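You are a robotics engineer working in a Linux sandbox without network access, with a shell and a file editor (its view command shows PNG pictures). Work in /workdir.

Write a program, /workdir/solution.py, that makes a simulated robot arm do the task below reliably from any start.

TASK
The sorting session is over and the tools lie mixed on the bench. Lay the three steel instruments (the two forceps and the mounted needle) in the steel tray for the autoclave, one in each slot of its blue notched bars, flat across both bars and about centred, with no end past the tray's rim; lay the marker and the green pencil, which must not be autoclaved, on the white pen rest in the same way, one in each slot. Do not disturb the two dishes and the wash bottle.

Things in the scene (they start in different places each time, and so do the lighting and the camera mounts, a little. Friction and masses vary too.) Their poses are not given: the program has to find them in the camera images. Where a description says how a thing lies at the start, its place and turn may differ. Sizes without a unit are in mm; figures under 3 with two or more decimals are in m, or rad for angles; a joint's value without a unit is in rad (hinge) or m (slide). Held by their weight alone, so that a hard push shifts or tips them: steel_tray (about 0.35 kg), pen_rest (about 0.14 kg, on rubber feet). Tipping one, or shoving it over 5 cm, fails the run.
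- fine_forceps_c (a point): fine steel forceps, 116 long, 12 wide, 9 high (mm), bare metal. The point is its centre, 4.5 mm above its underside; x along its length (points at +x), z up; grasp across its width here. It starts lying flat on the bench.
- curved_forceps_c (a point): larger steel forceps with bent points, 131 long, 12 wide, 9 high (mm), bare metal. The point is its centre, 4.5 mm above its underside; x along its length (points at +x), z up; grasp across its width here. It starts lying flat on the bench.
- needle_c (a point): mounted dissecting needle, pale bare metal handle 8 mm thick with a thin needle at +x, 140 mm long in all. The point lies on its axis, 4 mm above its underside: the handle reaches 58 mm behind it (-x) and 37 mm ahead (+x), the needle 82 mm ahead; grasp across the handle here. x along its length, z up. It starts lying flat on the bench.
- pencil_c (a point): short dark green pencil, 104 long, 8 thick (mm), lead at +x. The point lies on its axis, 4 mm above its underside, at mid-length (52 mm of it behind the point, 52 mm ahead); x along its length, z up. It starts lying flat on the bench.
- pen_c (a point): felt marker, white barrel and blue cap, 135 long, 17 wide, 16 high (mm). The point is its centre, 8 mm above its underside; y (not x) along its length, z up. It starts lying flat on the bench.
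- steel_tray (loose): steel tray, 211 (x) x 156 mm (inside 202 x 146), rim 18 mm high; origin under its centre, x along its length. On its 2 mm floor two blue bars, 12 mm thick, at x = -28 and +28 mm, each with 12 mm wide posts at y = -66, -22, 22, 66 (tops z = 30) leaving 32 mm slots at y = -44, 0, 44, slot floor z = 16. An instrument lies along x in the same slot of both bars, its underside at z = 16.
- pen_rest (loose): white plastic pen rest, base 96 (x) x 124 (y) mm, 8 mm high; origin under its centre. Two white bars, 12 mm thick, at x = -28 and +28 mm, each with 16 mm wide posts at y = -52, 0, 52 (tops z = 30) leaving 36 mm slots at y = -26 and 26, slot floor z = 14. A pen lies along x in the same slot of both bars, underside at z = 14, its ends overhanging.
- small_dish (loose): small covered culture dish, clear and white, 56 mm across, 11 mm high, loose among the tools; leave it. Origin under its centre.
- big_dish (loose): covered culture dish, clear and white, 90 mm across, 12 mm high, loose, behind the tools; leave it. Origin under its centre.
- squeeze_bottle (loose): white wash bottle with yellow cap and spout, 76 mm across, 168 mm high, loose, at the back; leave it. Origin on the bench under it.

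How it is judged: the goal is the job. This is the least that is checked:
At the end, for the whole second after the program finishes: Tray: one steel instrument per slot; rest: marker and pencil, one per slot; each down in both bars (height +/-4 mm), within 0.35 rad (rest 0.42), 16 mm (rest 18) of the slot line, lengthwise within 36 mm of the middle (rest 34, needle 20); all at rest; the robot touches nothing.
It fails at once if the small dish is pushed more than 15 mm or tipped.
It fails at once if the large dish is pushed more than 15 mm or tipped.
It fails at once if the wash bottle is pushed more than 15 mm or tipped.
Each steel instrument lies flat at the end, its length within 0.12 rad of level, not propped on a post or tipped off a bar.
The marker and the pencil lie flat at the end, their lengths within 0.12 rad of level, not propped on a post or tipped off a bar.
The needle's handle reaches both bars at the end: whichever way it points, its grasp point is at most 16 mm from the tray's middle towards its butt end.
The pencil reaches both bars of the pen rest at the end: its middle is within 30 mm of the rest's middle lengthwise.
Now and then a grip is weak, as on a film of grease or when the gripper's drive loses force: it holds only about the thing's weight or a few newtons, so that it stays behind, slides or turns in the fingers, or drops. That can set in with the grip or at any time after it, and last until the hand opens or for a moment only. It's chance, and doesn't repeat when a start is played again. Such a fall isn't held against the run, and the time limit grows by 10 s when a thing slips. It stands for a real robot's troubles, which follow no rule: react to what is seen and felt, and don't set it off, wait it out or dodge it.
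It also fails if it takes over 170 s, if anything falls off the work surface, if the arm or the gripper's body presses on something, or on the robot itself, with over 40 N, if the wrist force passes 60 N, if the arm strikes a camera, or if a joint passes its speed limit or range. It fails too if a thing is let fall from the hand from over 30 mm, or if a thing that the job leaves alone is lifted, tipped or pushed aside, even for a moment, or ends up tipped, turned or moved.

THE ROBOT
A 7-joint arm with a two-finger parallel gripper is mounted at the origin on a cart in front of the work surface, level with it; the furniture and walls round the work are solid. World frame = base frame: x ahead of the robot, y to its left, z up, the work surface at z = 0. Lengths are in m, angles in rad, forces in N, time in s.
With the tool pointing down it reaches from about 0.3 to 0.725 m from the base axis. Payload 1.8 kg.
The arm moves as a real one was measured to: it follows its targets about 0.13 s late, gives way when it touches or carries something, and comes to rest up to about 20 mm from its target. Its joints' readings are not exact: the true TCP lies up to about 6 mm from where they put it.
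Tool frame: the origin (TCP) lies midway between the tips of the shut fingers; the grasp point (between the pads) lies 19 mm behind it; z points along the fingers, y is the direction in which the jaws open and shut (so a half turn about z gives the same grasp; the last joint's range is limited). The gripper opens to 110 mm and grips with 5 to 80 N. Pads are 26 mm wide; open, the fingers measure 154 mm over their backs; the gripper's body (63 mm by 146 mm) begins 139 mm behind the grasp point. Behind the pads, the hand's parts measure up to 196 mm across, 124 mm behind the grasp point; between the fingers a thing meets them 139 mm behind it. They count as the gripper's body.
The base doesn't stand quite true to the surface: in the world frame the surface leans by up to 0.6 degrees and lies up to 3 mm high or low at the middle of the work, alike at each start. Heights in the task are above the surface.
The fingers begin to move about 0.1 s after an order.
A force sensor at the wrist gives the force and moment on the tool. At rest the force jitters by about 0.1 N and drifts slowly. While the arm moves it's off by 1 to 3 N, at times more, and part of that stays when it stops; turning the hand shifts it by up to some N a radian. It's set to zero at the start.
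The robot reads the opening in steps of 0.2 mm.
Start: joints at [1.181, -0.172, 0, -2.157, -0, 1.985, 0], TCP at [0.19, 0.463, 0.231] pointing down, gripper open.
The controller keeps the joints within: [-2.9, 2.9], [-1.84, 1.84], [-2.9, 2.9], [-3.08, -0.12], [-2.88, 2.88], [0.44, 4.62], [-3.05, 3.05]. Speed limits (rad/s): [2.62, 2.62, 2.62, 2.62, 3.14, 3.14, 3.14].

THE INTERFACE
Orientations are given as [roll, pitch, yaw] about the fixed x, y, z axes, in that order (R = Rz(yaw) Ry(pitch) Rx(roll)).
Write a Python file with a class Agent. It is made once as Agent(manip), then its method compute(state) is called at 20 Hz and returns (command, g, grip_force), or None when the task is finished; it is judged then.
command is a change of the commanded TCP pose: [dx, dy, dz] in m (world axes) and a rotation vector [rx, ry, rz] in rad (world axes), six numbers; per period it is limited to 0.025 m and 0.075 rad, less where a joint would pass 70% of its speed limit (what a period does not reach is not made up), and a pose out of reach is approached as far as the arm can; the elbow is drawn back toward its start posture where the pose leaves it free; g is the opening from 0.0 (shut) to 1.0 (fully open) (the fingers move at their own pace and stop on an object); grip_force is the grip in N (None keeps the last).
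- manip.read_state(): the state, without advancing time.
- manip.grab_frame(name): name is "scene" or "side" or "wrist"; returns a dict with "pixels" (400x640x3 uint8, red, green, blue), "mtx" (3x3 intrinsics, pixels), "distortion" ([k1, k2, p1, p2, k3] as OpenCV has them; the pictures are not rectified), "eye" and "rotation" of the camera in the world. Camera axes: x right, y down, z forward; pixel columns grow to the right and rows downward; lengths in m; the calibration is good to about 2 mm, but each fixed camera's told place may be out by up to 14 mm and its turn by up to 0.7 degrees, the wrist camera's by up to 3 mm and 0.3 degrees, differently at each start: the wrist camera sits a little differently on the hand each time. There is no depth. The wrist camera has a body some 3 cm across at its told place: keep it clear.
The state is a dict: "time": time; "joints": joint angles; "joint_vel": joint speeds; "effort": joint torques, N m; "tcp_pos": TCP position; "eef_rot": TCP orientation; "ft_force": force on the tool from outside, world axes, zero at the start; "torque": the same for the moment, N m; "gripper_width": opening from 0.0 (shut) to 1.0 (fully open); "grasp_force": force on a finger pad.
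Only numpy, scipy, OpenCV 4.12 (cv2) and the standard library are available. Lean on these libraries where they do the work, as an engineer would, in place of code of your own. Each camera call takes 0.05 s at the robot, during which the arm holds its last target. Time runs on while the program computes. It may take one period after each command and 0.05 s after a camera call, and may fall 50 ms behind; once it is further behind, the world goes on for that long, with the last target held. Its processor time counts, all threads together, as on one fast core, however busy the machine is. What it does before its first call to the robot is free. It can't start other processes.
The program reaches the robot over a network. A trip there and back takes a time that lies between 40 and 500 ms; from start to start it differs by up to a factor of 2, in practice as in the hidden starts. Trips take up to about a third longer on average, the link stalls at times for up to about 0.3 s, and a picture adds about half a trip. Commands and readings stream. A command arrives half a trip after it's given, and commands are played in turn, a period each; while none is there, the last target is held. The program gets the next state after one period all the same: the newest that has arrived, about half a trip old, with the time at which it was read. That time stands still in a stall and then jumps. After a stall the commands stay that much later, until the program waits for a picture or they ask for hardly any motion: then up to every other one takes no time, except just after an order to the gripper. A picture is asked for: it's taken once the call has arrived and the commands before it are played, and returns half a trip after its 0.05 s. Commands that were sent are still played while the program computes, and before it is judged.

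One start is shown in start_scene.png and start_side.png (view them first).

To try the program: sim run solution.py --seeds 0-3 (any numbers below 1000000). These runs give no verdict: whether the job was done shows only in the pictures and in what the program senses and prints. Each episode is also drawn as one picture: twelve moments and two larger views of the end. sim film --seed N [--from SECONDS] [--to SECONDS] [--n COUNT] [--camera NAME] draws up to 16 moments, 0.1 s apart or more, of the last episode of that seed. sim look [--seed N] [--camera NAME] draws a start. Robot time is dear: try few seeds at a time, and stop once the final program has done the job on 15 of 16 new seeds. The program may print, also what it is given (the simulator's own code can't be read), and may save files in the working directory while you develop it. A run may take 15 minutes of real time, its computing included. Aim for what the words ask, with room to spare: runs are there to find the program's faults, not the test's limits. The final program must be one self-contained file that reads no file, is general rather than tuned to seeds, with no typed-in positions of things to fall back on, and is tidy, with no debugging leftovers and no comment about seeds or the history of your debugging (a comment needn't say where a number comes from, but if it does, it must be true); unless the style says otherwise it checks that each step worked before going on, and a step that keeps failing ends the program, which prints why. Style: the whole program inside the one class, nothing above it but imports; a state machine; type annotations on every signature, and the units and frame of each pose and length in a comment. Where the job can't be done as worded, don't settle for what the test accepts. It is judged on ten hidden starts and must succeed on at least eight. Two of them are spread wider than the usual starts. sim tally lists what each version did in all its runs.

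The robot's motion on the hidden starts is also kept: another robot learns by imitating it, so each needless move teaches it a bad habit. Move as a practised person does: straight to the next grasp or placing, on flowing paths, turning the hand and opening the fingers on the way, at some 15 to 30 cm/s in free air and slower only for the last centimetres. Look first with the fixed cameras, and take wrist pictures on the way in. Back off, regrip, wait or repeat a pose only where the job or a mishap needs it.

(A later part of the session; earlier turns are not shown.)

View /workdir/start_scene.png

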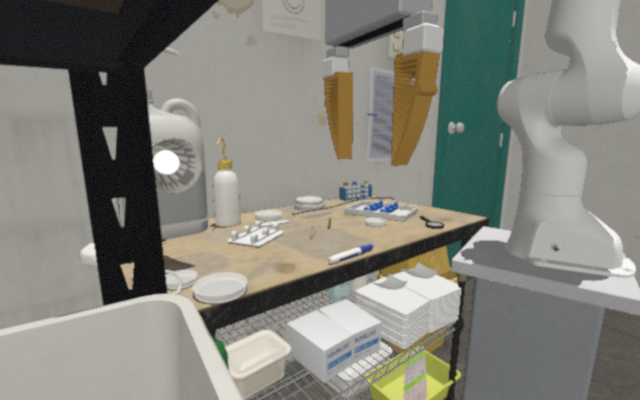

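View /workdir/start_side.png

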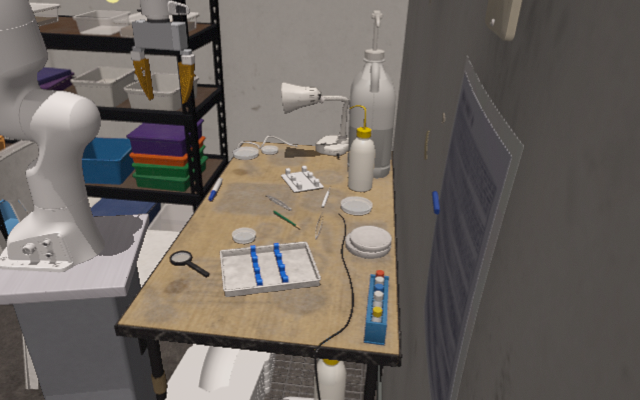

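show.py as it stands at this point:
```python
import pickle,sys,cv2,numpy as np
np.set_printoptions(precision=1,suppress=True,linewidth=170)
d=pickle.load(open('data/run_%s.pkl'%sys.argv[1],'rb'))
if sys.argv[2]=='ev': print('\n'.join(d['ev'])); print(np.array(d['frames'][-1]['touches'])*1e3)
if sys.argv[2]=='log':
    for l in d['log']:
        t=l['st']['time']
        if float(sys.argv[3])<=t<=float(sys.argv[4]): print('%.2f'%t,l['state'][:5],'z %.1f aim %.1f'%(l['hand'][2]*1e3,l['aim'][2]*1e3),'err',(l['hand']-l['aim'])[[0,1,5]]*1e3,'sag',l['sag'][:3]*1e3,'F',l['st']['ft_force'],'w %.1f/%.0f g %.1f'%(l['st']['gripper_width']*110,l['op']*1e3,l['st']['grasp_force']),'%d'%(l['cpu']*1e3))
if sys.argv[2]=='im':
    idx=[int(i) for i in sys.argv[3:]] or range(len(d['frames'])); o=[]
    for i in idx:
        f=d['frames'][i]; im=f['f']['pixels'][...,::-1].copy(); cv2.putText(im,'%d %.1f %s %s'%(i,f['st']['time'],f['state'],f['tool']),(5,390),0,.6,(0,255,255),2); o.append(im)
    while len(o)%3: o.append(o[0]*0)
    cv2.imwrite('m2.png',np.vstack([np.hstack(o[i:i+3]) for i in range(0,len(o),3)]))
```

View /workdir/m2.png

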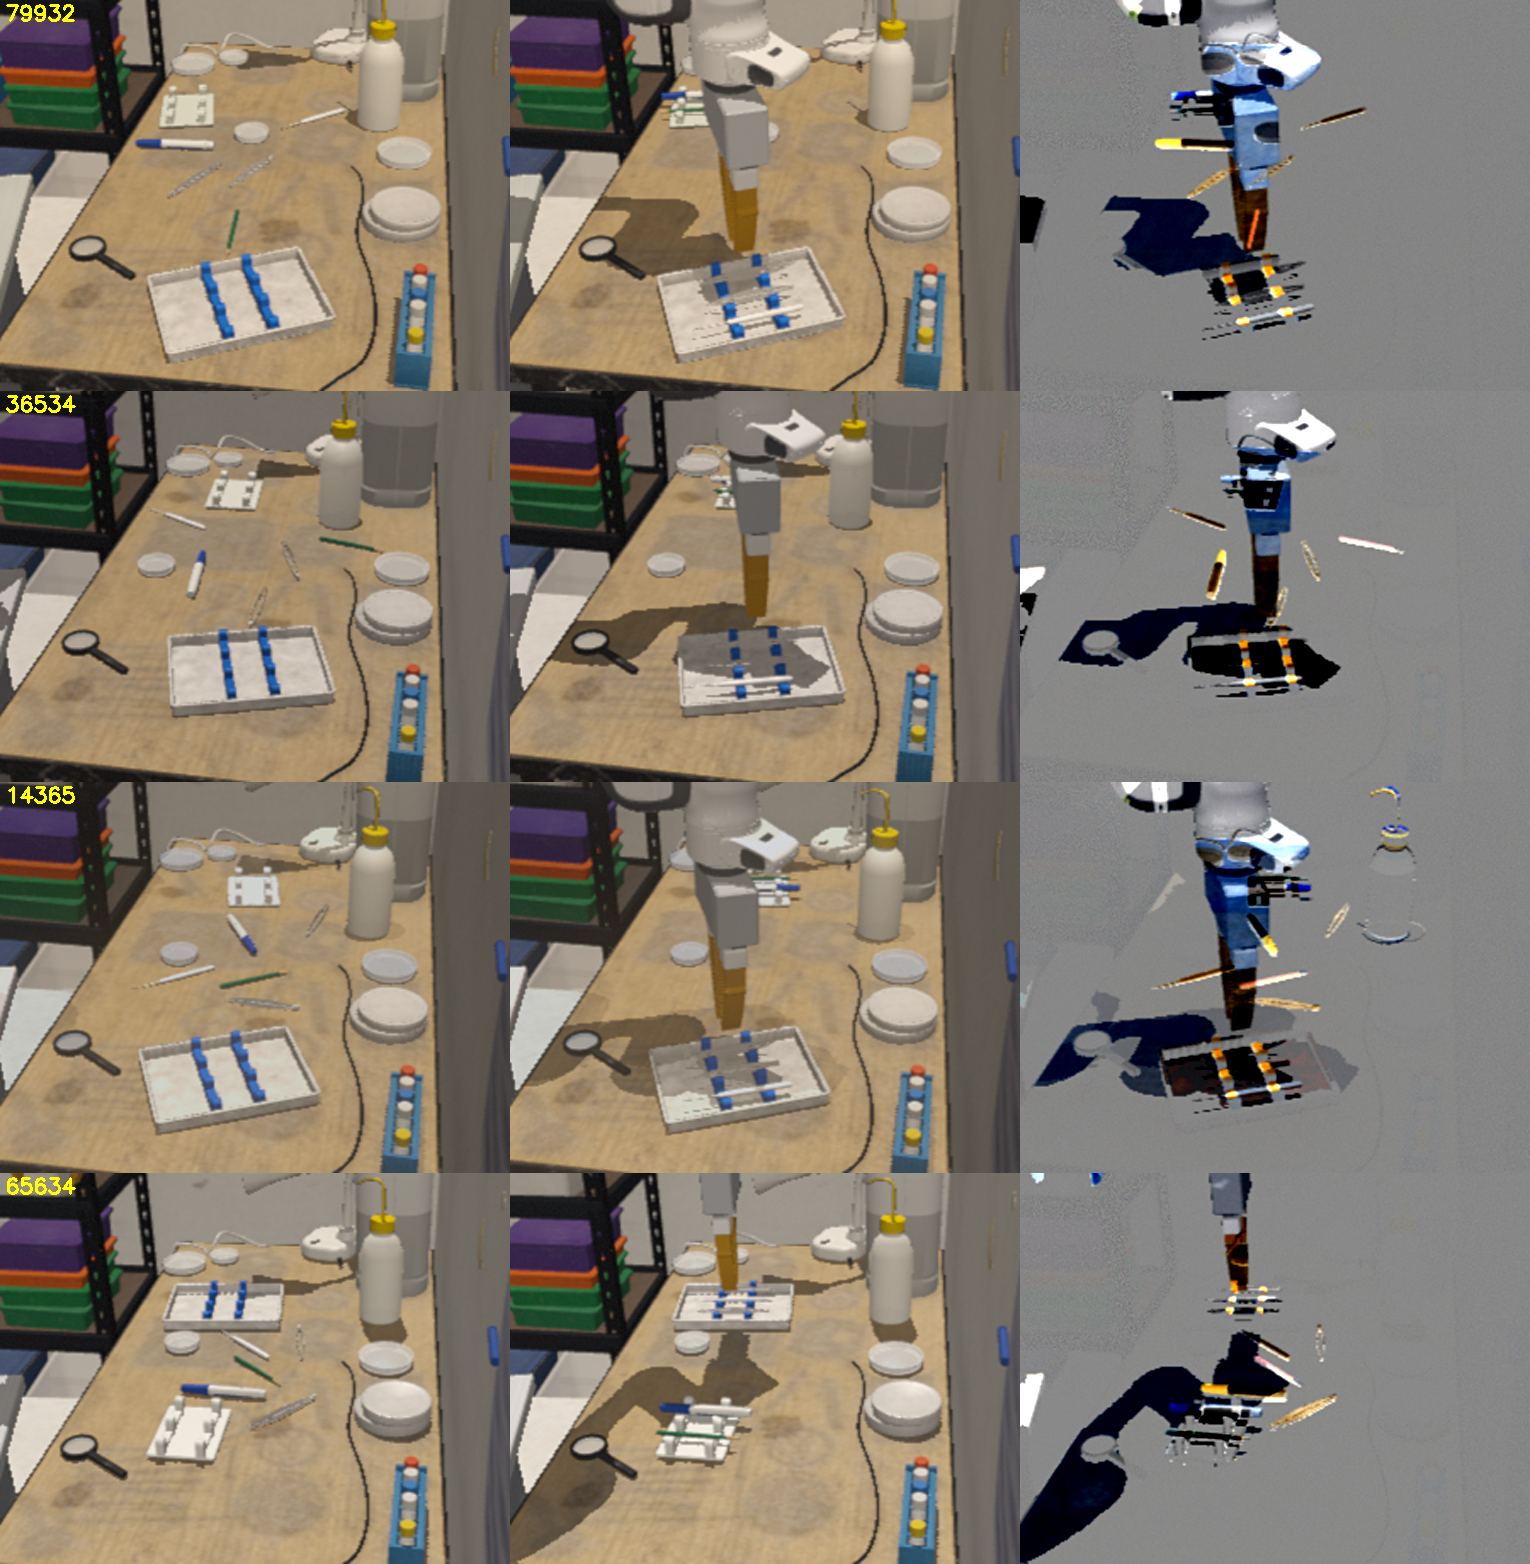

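```bash
cd /workdir && cat rp.py; python3 show.py 14365 ev; cat > rm.py <<'E'
import rp,pickle,sys,numpy as np,glob
np.set_printoptions(suppress=True,precision=3,linewidth=160)
for fn in sorted(glob.glob('data/run_*')):
    k=fn[9:14]
    if sys.argv[1:] and k not in sys.argv[1:]: continue
    d=pickle.load(open(fn,'rb')); a,v,F=rp.load(k,2); a.bottle=d['cal']['bottle']; a.FENCE=(9,9)
    H=np.array([l['hand'] for l in d['log']]); r=a._room(H); i=r.argmin()
    print(k,a.bottle,'min room %.0f mm at t=%.2f'%(r[i]*1e3,d['log'][i]['st']['time']),d['log'][i]['state'],H[i])
    if len(sys.argv)==2:
      for j in np.nonzero(r<.04)[0]: l=d['log'][j]; print('%.2f'%l['st']['time'],l['state'],round(r[j]*1e3),H[j],np.array(l['st']['ft_force']).round(1),round(l['st']['gripper_width']*110))
E
python3 rm.py; python3 rm.py 14365
```

```text
import pickle,cv2,numpy as np
from solution import Agent
def load(k,i):
    d=pickle.load(open('data/run_%s.pkl'%k,'rb')); F=d['frames'][i]; a=Agent(None)
    for n,v in d['cal'].items(): setattr(a,n,v)
    a.touches=F['touches']; a.holding=F['holding']; a.width=F['st']['gripper_width']*.11; a.side_shift=np.zeros(3)
    for n,t in F['things'].items():
        for kk,v in t.items(): setattr(a.things[n],kk,v)
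    a.tool=a.things.get(F['tool']); v=a._view(F['f'],F['n']=='wrist')
    if F['n']=='wrist': v.eye+=v.rot@a.rot_in_hand.T@a.mount; a._mask_hand(v)
    return a,v,F
0.00 APPROACH needle hand=[0.19  0.462 0.231 1.181] w=109.9
3.26   refit f2 needle ex0 ok1 sc0.97 sight1.00 d=[ 7.4  1.  -3.8] 50ms
3.26 GRASP needle hand=[0.398 0.099 0.077 0.411] w=75.1
3.36   refit f2 first forceps ex0 ok1 sc0.89 sight0.94 d=[ 1.6  3.5 32.5] 53ms
3.41   refit f2 small dish ex0 ok1 sc0.94 sight1.00 d=[ 0.3 -3.   0. ] 7ms
4.71   lower high=3.3 miss=[-1.3 -1. ] lean=0.00
5.26 CARRY needle hand=[0.413 0.095 0.004 0.394] w=5.1
7.35   refit f3 tray ex0 ok1 sc0.95 sight0.57 d=[0.8 1.7 4.5] 39ms
7.35 PLACE needle hand=[ 0.474 -0.225  0.079  0.161] w=5.1
8.69   lower high=0.1 miss=[ 2.2 -3.1] lean=0.00
8.98 APPROACH first forceps hand=[ 0.482 -0.221  0.02   0.15 ] w=16.9
10.51   refit f4 first forceps ex1 ok1 sc0.82 sight0.95 d=[ 0.9  1.3 -2.7] 16ms
10.51 GRASP first forceps hand=[ 0.528 -0.001  0.077 -0.264] w=34.4
11.87   lower high=-0.8 miss=[-0.7  0.2] lean=0.00
12.26 CARRY first forceps hand=[ 0.536  0.002  0.003 -0.301] w=9.5
13.32 PLACE first forceps hand=[ 0.52  -0.064  0.076 -0.137] w=9.5
15.26   lower high=-0.2 miss=[-0.5 -0.5] lean=0.00
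15.62 APPROACH pencil hand=[ 0.473 -0.175  0.019  0.154] w=20.4
17.24   refit f5 pencil ex0 ok1 sc0.96 sight1.00 d=[2.  3.8 9.4] 35ms
17.24 GRASP pencil hand=[0.515 0.068 0.078 0.291] w=75.1
18.57   lower high=-0.2 miss=[0.2 1.5] lean=0.00
18.95 CARRY pencil hand=[0.524 0.073 0.004 0.299] w=5.5
21.02   refit f6 rest ex0 ok1 sc0.95 sight0.62 d=[ -0.9  -2.  -12.3] 27ms
21.02 PLACE pencil hand=[ 0.551  0.412  0.074 -0.053] w=5.5
21.94   lower high=1.4 miss=[ 2.6 -1.5] lean=0.10
22.23 APPROACH marker hand=[ 0.56   0.421  0.019 -0.083] w=17.1
23.95   refit f7 marker ex0 ok1 sc0.95 sight1.00 d=[ 0.6  5.1 -2.2] 51ms
23.95 GRASP marker hand=[ 0.524  0.226  0.075 -1.292] w=75.1
24.06   refit f7 second forceps ex0 ok1 sc0.75 sight0.99 d=[ 6.2 18.4 -4.1] 59ms
25.42   lower high=-0.7 miss=[-0.9 -3.5] lean=0.00
25.80 CARRY marker hand=[ 0.518  0.22   0.004 -1.335] w=12.2
27.21 PLACE marker hand=[ 0.532  0.305  0.08  -0.583] w=12.2
28.61   lower high=0.9 miss=[ 2.6 -0.6] lean=0.00
28.97 CHECK marker hand=[ 0.555  0.369  0.019 -0.061] w=26.6
29.63   refit f8 rest ex1 ok1 sc0.74 sight0.60 d=[  0.7  -0.2 -35. ] 15ms
29.63 APPROACH second forceps hand=[ 0.558  0.366  0.054 -0.065] w=30.7
31.17   refit f9 second forceps ex1 ok0 sc0.47 sight0.79 d=[0. 0. 0.] 15ms
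31.17   refit f9 second forceps ex0 ok0 sc0.51 sight0.79 d=[0. 0. 0.] 79ms
31.17 SEARCH second forceps hand=[0.655 0.264 0.076 1.045] w=34.4
32.15   refit f10 rest ex1 ok1 sc0.86 sight0.51 d=[ 2.5 -0.4 35. ] 11ms
   trace f10 rest 0.14 None
32.15 APPROACH second forceps hand=[0.618 0.212 0.133 1.093] w=109.9
33.84   refit f11 second forceps ex0 ok1 sc0.62 sight0.97 d=[ 7.6 20.  -6.4] 63ms
34.71   refit f12 second forceps ex1 ok1 sc0.62 sight1.00 d=[ 0.1 -0.2 -2.1] 11ms
34.71 GRASP second forceps hand=[0.646 0.248 0.088 1.111] w=75.1
36.02   lower high=2.0 miss=[-0.9 -1.4] lean=0.15
36.42 CARRY second forceps hand=[0.663 0.265 0.006 1.113] w=9.3
38.37 PLACE second forceps hand=[ 0.535 -0.013  0.075  0.462] w=9.3
40.17   lower high=3.0 miss=[-0.6  0.3] lean=0.00
40.62 CHECK second forceps hand=[ 0.465 -0.131  0.022  0.161] w=21.7
41.33   refit f13 tray ex1 ok1 sc0.93 sight0.68 d=[0.1 0.3 1.4] 23ms
41.33 FINISH second forceps hand=[ 0.461 -0.126  0.044  0.162] w=26.4
41.42 DONE second forceps hand=[ 0.465 -0.126  0.058  0.162] w=26.4
[[413.3  94.8   4. ]
 [536.    2.3   3.5]
 [524.1  73.2   3.6]
 [517.6 220.2   4. ]
 [663.4 264.7   6.4]]
14365 [0.749 0.219] min room -8 mm at t=37.17 CARRY [ 0.667  0.252  0.064 -0.084 -0.14   1.076]
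22140 [0.744 0.348] min room 31 mm at t=20.22 PLACE [ 0.598  0.348  0.077  0.067 -0.019 -0.084]
31576 [0.762 0.298] min room 70 mm at t=46.58 GRASP [ 0.608  0.178  0.006 -0.005  0.01  -1.153]
31977 [0.759 0.283] min room 34 mm at t=65.47 GRASP [ 0.617  0.212  0.077 -0.002 -0.001 -1.575]
36534 [0.684 0.282] min room -12 mm at t=21.23 CARRY [ 0.661  0.195  0.066  0.157  0.082 -0.486]
41085 [0.749 0.242] min room 47 mm at t=9.63 APPROACH [ 0.58   0.321  0.067  0.099  0.003 -0.379]
42273 [0.774 0.271] min room 10 mm at t=28.06 APPROACH [ 0.632  0.23   0.074 -0.017 -0.006  0.478]
51436 [0.788 0.256] min room 47 mm at t=30.73 APPROACH [ 0.615  0.294  0.059 -0.021 -0.008 -0.208]
56891 [0.733 0.368] min room 62 mm at t=38.63 APPROACH [ 0.541  0.328  0.073 -0.    -0.012  0.468]
65634 [0.776 0.266] min room 55 mm at t=34.47 CARRY [ 0.61   0.192  0.046  0.012  0.02  -1.677]
79932 [0.743 0.243] min room 6 mm at t=9.24 GRASP [ 0.657  0.285  0.065  0.017 -0.137  0.426]
80481 [0.75 0.29] min room 13 mm at t=21.45 PLACE [0.606 0.259 0.069 0.018 0.014 0.303]
86425 [0.757 0.268] min room 29 mm at t=28.53 PLACE [ 0.643  0.219  0.046  0.017 -0.001  0.082]
90108 [0.786 0.244] min room 107 mm at t=23.93 CARRY [ 0.561  0.301  0.043 -0.01   0.013  0.76 ]
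93729 [0.745 0.344] min room 35 mm at t=23.23 CARRY [ 0.625  0.24   0.075  0.016  0.007 -0.367]
14365 [0.749 0.219] min room -8 mm at t=37.17 CARRY [ 0.667  0.252  0.064 -0.084 -0.14   1.076]
30.79 APPROACH 38 [ 0.625  0.297  0.078 -0.036 -0.091  0.695] [-0.3  0.2  1.9] 34
30.83 APPROACH 34 [ 0.629  0.293  0.078 -0.039 -0.097  0.744] [-1.3  1.5  1.1] 34
30.88 APPROACH 30 [ 0.634  0.288  0.078 -0.043 -0.104  0.803] [-0.4  0.4  1.2] 34
30.94 SEARCH 6 [ 0.655  0.264  0.076 -0.062 -0.126  1.045] [1.1 0.1 0. ] 34
31.28 SEARCH 3 [ 0.657  0.262  0.075 -0.064 -0.128  1.07 ] [ 0.5 -0.4 -0.2] 34
31.33 SEARCH 3 [ 0.657  0.263  0.075 -0.064 -0.128  1.075] [ 0.2 -0.   0.2] 34
31.38 SEARCH 4 [ 0.657  0.264  0.075 -0.064 -0.128  1.078] [-0.4  0.1 -0.3] 34
31.43 SEARCH 4 [ 0.657  0.265  0.075 -0.064 -0.128  1.082] [-0.4  0.5 -0.3] 34
31.48 SEARCH 5 [ 0.657  0.265  0.075 -0.063 -0.129  1.087] [-0.4  0.6 -0.3] 37
31.54 SEARCH 4 [ 0.657  0.265  0.075 -0.063 -0.129  1.092] [ 0.  -0.   0.2] 54
31.57 SEARCH 4 [ 0.657  0.265  0.075 -0.063 -0.129  1.095] [-0.3  0.4 -0. ] 67
31.64 SEARCH 5 [ 0.655  0.263  0.075 -0.067 -0.123  1.098] [-0.9  1.3 -0.1] 93
31.68 SEARCH 5 [ 0.653  0.26   0.075 -0.071 -0.115  1.1  ] [-0.2  1.8 -0.2] 103
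31.74 SEARCH 7 [ 0.648  0.254  0.077 -0.074 -0.096  1.101] [-1.   2.4 -1.6] 108
31.78 SEARCH 9 [ 0.644  0.25   0.08  -0.073 -0.081  1.101] [-0.6  2.1 -1.9] 109
31.82 SEARCH 7 [ 0.641  0.246  0.083 -0.07  -0.069  1.101] [-0.9  1.7 -1.4] 110
31.88 SEARCH 3 [ 0.635  0.237  0.093 -0.061 -0.044  1.1  ] [ 0.8  1.4 -2. ] 110
31.93 APPROACH 8 [ 0.618  0.212  0.133 -0.009 -0.003  1.093] [ 0.2 -0.4 -0.5] 110
33.84 APPROACH 16 [ 0.607  0.216  0.131 -0.005  0.011  1.102] [ 0.2  0.3 -0.1] 110
33.84 APPROACH 16 [ 0.607  0.216  0.131 -0.005  0.011  1.102] [ 0.2  0.3 -0.1] 110
33.84 APPROACH 16 [ 0.607  0.216  0.131 -0.005  0.011  1.102] [ 0.2  0.3 -0.1] 110
33.84 APPROACH 16 [ 0.607  0.216  0.131 -0.005  0.011  1.102] [ 0.2  0.3 -0.1] 110
34.08 APPROACH 16 [ 0.607  0.216  0.131 -0.005  0.011  1.102] [ 0.2  0.3 -0. ] 110
34.13 APPROACH 16 [ 0.607  0.216  0.131 -0.005  0.011  1.102] [ 0.1  0.3 -0.1] 110
34.18 APPROACH 16 [ 0.607  0.216  0.131 -0.005  0.011  1.101] [ 0.2  0.1 -0.3] 110
34.23 APPROACH 16 [ 0.607  0.216  0.131 -0.004  0.011  1.101] [ 0.1  0.1 -0.1] 109
34.27 APPROACH 15 [ 0.607  0.216  0.131 -0.003  0.01   1.1  ] [-0.3 -0.1 -0.4] 98
34.32 GRASP 6 [ 0.646  0.248  0.088 -0.019 -0.119  1.111] [-0.  -0.8 -0. ] 86
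34.77 GRASP 10 [ 0.646  0.253  0.078 -0.026 -0.121  1.115] [-1.2  1.4 -2.7] 75
34.82 GRASP 10 [ 0.646  0.254  0.074 -0.029 -0.12   1.116] [-1.3  2.7 -3. ] 75
34.88 GRASP 10 [ 0.646  0.256  0.07  -0.031 -0.12   1.118] [-0.2  0.2 -1.7] 75
34.92 GRASP 9 [ 0.647  0.255  0.069 -0.033 -0.121  1.119] [-0.6  0.1 -1. ] 74
34.97 GRASP 8 [ 0.648  0.255  0.07  -0.035 -0.124  1.12 ] [-0.1 -0.9 -1. ] 66
35.02 GRASP 6 [ 0.651  0.255  0.071 -0.037 -0.129  1.119] [-0.1 -0.5  0.1] 47
35.07 GRASP 4 [ 0.654  0.256  0.071 -0.039 -0.134  1.117] [-0.1 -0.7  0.5] 40
35.10 GRASP 3 [ 0.656  0.257  0.071 -0.04  -0.137  1.116] [ 0.5 -0.7  1.3] 37
35.17 GRASP 1 [ 0.658  0.261  0.069 -0.042 -0.14   1.114] [0.1 0.2 1.8] 35
35.23 GRASP 2 [ 0.659  0.264  0.064 -0.044 -0.141  1.113] [1.  0.2 1.4] 35
35.27 GRASP 3 [ 0.66   0.266  0.058 -0.046 -0.141  1.113] [0.1 1.  0.5] 35
35.33 GRASP 4 [ 0.659  0.268  0.049 -0.048 -0.14   1.113] [ 0.3  0.5 -1. ] 34
35.38 GRASP 4 [ 0.659  0.269  0.04  -0.05  -0.138  1.113] [-1.2 -0.1 -0.5] 34
35.42 GRASP 5 [ 0.658  0.269  0.032 -0.053 -0.136  1.113] [-1.3  0.9 -1.1] 34
35.48 GRASP 5 [ 0.658  0.268  0.023 -0.056 -0.132  1.113] [-0.6  0.8 -0.8] 34
35.52 GRASP 5 [ 0.658  0.268  0.017 -0.058 -0.129  1.113] [ 0.  -0.1 -1.7] 34
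35.57 GRASP 4 [ 0.658  0.267  0.013 -0.06  -0.128  1.113] [ 0.3  0.4 -1.8] 34
35.60 GRASP 4 [ 0.658  0.267  0.01  -0.061 -0.127  1.113] [ 0.5  0.2 -1.2] 34
35.65 GRASP 3 [ 0.659  0.266  0.008 -0.062 -0.127  1.112] [-0.1  0.1 -0.7] 34
35.73 GRASP 1 [ 0.66   0.265  0.007 -0.063 -0.128  1.111] [ 0.2  0.7 -0.8] 34
35.77 GRASP 1 [ 0.661  0.265  0.007 -0.064 -0.129  1.111] [ 0.3  0.8 -0. ] 34
35.82 GRASP 0 [ 0.662  0.265  0.007 -0.064 -0.131  1.111] [ 0.4  0.4 -0.1] 34
35.85 GRASP 0 [ 0.662  0.265  0.007 -0.064 -0.132  1.111] [0.  0.2 0.1] 34
35.92 GRASP 0 [ 0.662  0.265  0.007 -0.065 -0.133  1.111] [ 0.1  0.3 -0. ] 34
35.97 GRASP 0 [ 0.663  0.265  0.007 -0.065 -0.134  1.111] [-0.1 -0.2  0.3] 34
36.02 GRASP 0 [ 0.663  0.265  0.006 -0.066 -0.135  1.112] [-1.1 -0.3  4.7] 34
36.07 GRASP 0 [ 0.663  0.265  0.006 -0.066 -0.135  1.112] [-1.8 -0.1  5. ] 34
36.11 GRASP 0 [ 0.663  0.265  0.006 -0.067 -0.136  1.112] [-2.   0.2  4.4] 34
36.17 GRASP 0 [ 0.663  0.265  0.006 -0.068 -0.136  1.113] [-1.7  0.1  4.6] 34
36.22 GRASP 0 [ 0.663  0.265  0.006 -0.068 -0.136  1.113] [-1.9  0.4  3.9] 34
36.27 GRASP 0 [ 0.663  0.265  0.006 -0.069 -0.137  1.113] [0.6 1.1 0.4] 30
36.32 GRASP 0 [ 0.663  0.265  0.006 -0.069 -0.137  1.114] [0.1 1.1 0.1] 15
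36.37 GRASP -1 [ 0.663  0.265  0.006 -0.069 -0.137  1.114] [ 0.3  0.5 -0.2] 9
36.42 CARRY -1 [ 0.663  0.265  0.006 -0.07  -0.137  1.113] [ 0.3  0.3 -0.1] 9
36.46 CARRY -1 [ 0.664  0.264  0.006 -0.07  -0.138  1.113] [ 0.2  0.3 -0.4] 9
36.52 CARRY -1 [ 0.664  0.264  0.006 -0.071 -0.138  1.113] [-0.   0.4 -0.5] 9
36.57 CARRY -2 [ 0.664  0.264  0.006 -0.071 -0.138  1.113] [ 0.2  0.4 -0.4] 9
36.62 CARRY -2 [ 0.664  0.264  0.006 -0.072 -0.138  1.113] [ 0.1  0.4 -0.3] 9
36.67 CARRY -2 [ 0.664  0.263  0.006 -0.072 -0.138  1.113] [ 0.   0.4 -0.3] 9
36.72 CARRY -2 [ 0.664  0.263  0.007 -0.073 -0.139  1.113] [-0.1  0.4 -1. ] 9
36.77 CARRY -2 [ 0.664  0.263  0.007 -0.074 -0.138  1.113] [ 0.1  0.2 -1.2] 9
36.82 CARRY -2 [ 0.664  0.263  0.009 -0.077 -0.135  1.112] [-0.8  0.6 -1.3] 9
36.85 CARRY -3 [ 0.664  0.262  0.011 -0.079 -0.134  1.111] [ 0.4  0.1 -2.5] 9
36.92 CARRY -4 [ 0.665  0.262  0.019 -0.083 -0.131  1.109] [-0.1  0.7 -2.7] 9
36.98 CARRY -4 [ 0.666  0.261  0.027 -0.085 -0.13   1.107] [ 1.6  1.  -2.3] 9
37.02 CARRY -5 [ 0.666  0.26   0.035 -0.087 -0.131  1.105] [ 0.9  1.4 -1.3] 9
37.07 CARRY -6 [ 0.667  0.259  0.046 -0.088 -0.134  1.101] [ 1.9  1.8 -2.9] 9
37.12 CARRY -7 [ 0.667  0.256  0.056 -0.087 -0.136  1.091] [ 0.5  0.5 -0.7] 9
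37.17 CARRY -8 [ 0.667  0.252  0.064 -0.084 -0.14   1.076] [0.8 2.1 1. ] 9
37.22 CARRY -6 [ 0.665  0.246  0.07  -0.081 -0.139  1.056] [-0.3  3.2 -0.1] 9
37.27 CARRY -8 [ 0.661  0.237  0.074 -0.079 -0.135  1.032] [-1.5  2.6  0.9] 9
37.27 CARRY -8 [ 0.661  0.237  0.074 -0.079 -0.135  1.032] [-1.5  2.6  0.9] 9
37.27 CARRY -8 [ 0.661  0.237  0.074 -0.079 -0.135  1.032] [-1.5  2.6  0.9] 9
37.27 CARRY -8 [ 0.661  0.237  0.074 -0.079 -0.135  1.032] [-1.5  2.6  0.9] 9
37.46 CARRY 17 [ 0.641  0.188  0.073 -0.072 -0.114  0.928] [-1.1  0.7  0.7] 9
37.52 CARRY 25 [ 0.634  0.173  0.072 -0.072 -0.108  0.907] [-0.5 -2.9  0.1] 9
37.57 CARRY 25 [ 0.63   0.165  0.071 -0.072 -0.104  0.895] [-0.9 -0.7 -0.6] 9
37.62 CARRY 27 [ 0.626  0.159  0.071 -0.07  -0.101  0.881] [ 0.5  0.4 -0.7] 9
37.67 CARRY 29 [ 0.621  0.155  0.07  -0.067 -0.097  0.863] [ 0.1  2.1 -1.1] 9
37.72 CARRY 32 [ 0.616  0.149  0.07  -0.064 -0.093  0.842] [ 1.1  2.5 -0.3] 9
37.75 CARRY 35 [ 0.613  0.144  0.069 -0.063 -0.091  0.826] [1.7 2.6 0.9] 9
```

```bash
cd /workdir && sim film --seed 4 --from 30.6 --to 38.1 --n 16 --camera side
```

```text
picture: /workdir/pics/part_4_4.png
```

View /workdir/pics/part_4_4.png

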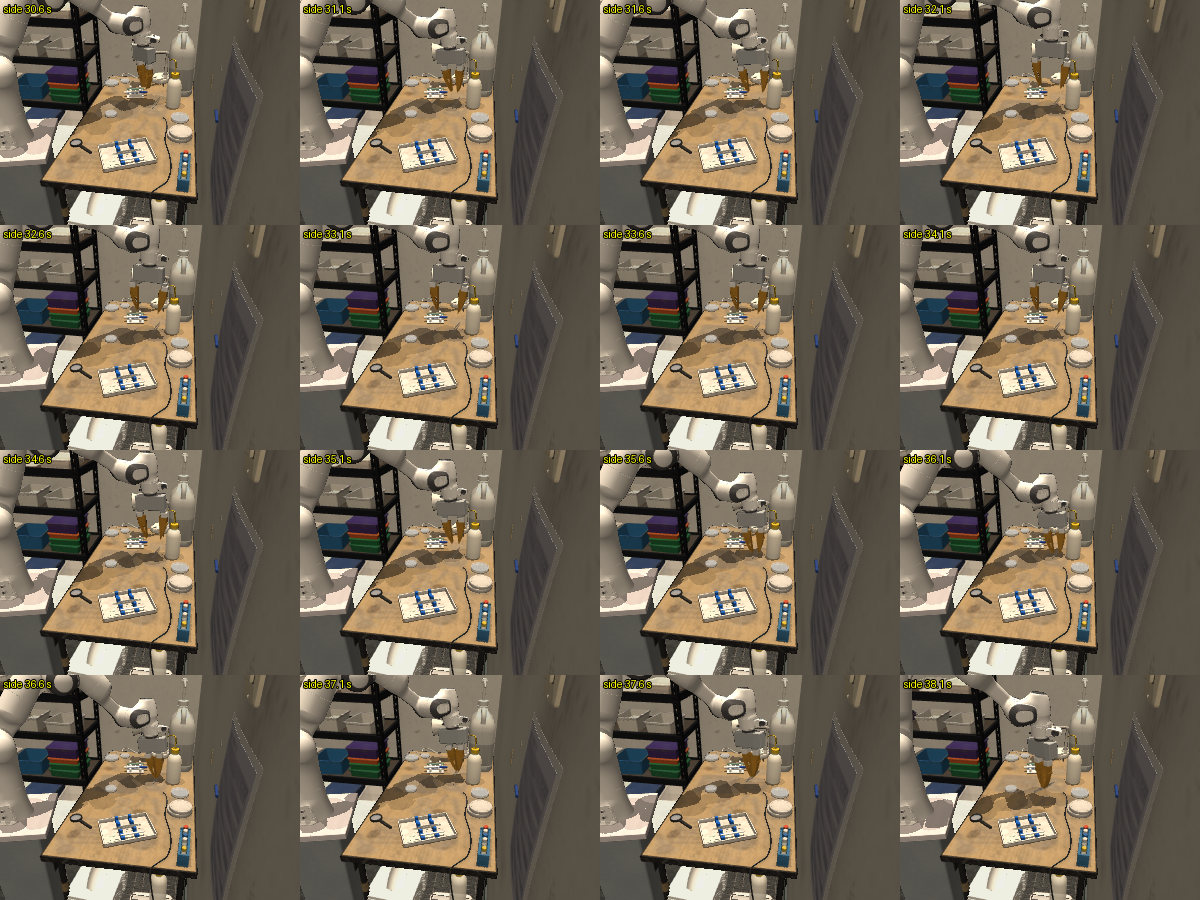

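```bash
cd /workdir && python3 - <<'E'
import cv2,numpy as np
im=cv2.imread('pics/part_4_4.png'); o=[]
for k in range(16):
    t=im[k//4*225:,k%4*300:][30:125,130:200]
    c=t[41:50,40:53].astype(float); w=np.clip(c[...,1]-c[...,0]-60,0,None)
    yy,xx=np.mgrid[:9,:13]; print(30.6+.5*k,round((w*xx).sum()/w.sum(),2),round((w*yy).sum()/w.sum(),2), t[76:82,40:48,0].mean().round(1))
    o.append(cv2.resize(t,None,fx=3,fy=3,interpolation=cv2.INTER_CUBIC))
cv2.imwrite('m3.png',np.vstack([np.hstack(o[:8]),np.hstack(o[8:])]))
E
python3 show.py 14365 im 9 10 11 12
```

View /workdir/m3.png

View /workdir/m2.png

```text
30.6 4.86 2.66 98.9
31.1 4.86 2.66 98.9
31.6 6.44 2.59 94.8
32.1 4.25 3.45 94.0
32.6 4.24 3.45 94.5
33.1 4.24 3.45 94.5
33.6 4.24 3.45 94.5
34.1 4.24 3.45 94.5
34.6 4.07 3.39 98.6
35.1 4.75 3.27 98.5
35.6 4.75 3.27 98.5
36.1 4.75 3.27 98.5
36.6 4.75 3.27 98.5
37.1 4.75 3.27 98.5
37.6 4.75 3.27 93.5
38.1 4.75 3.27 98.5
```

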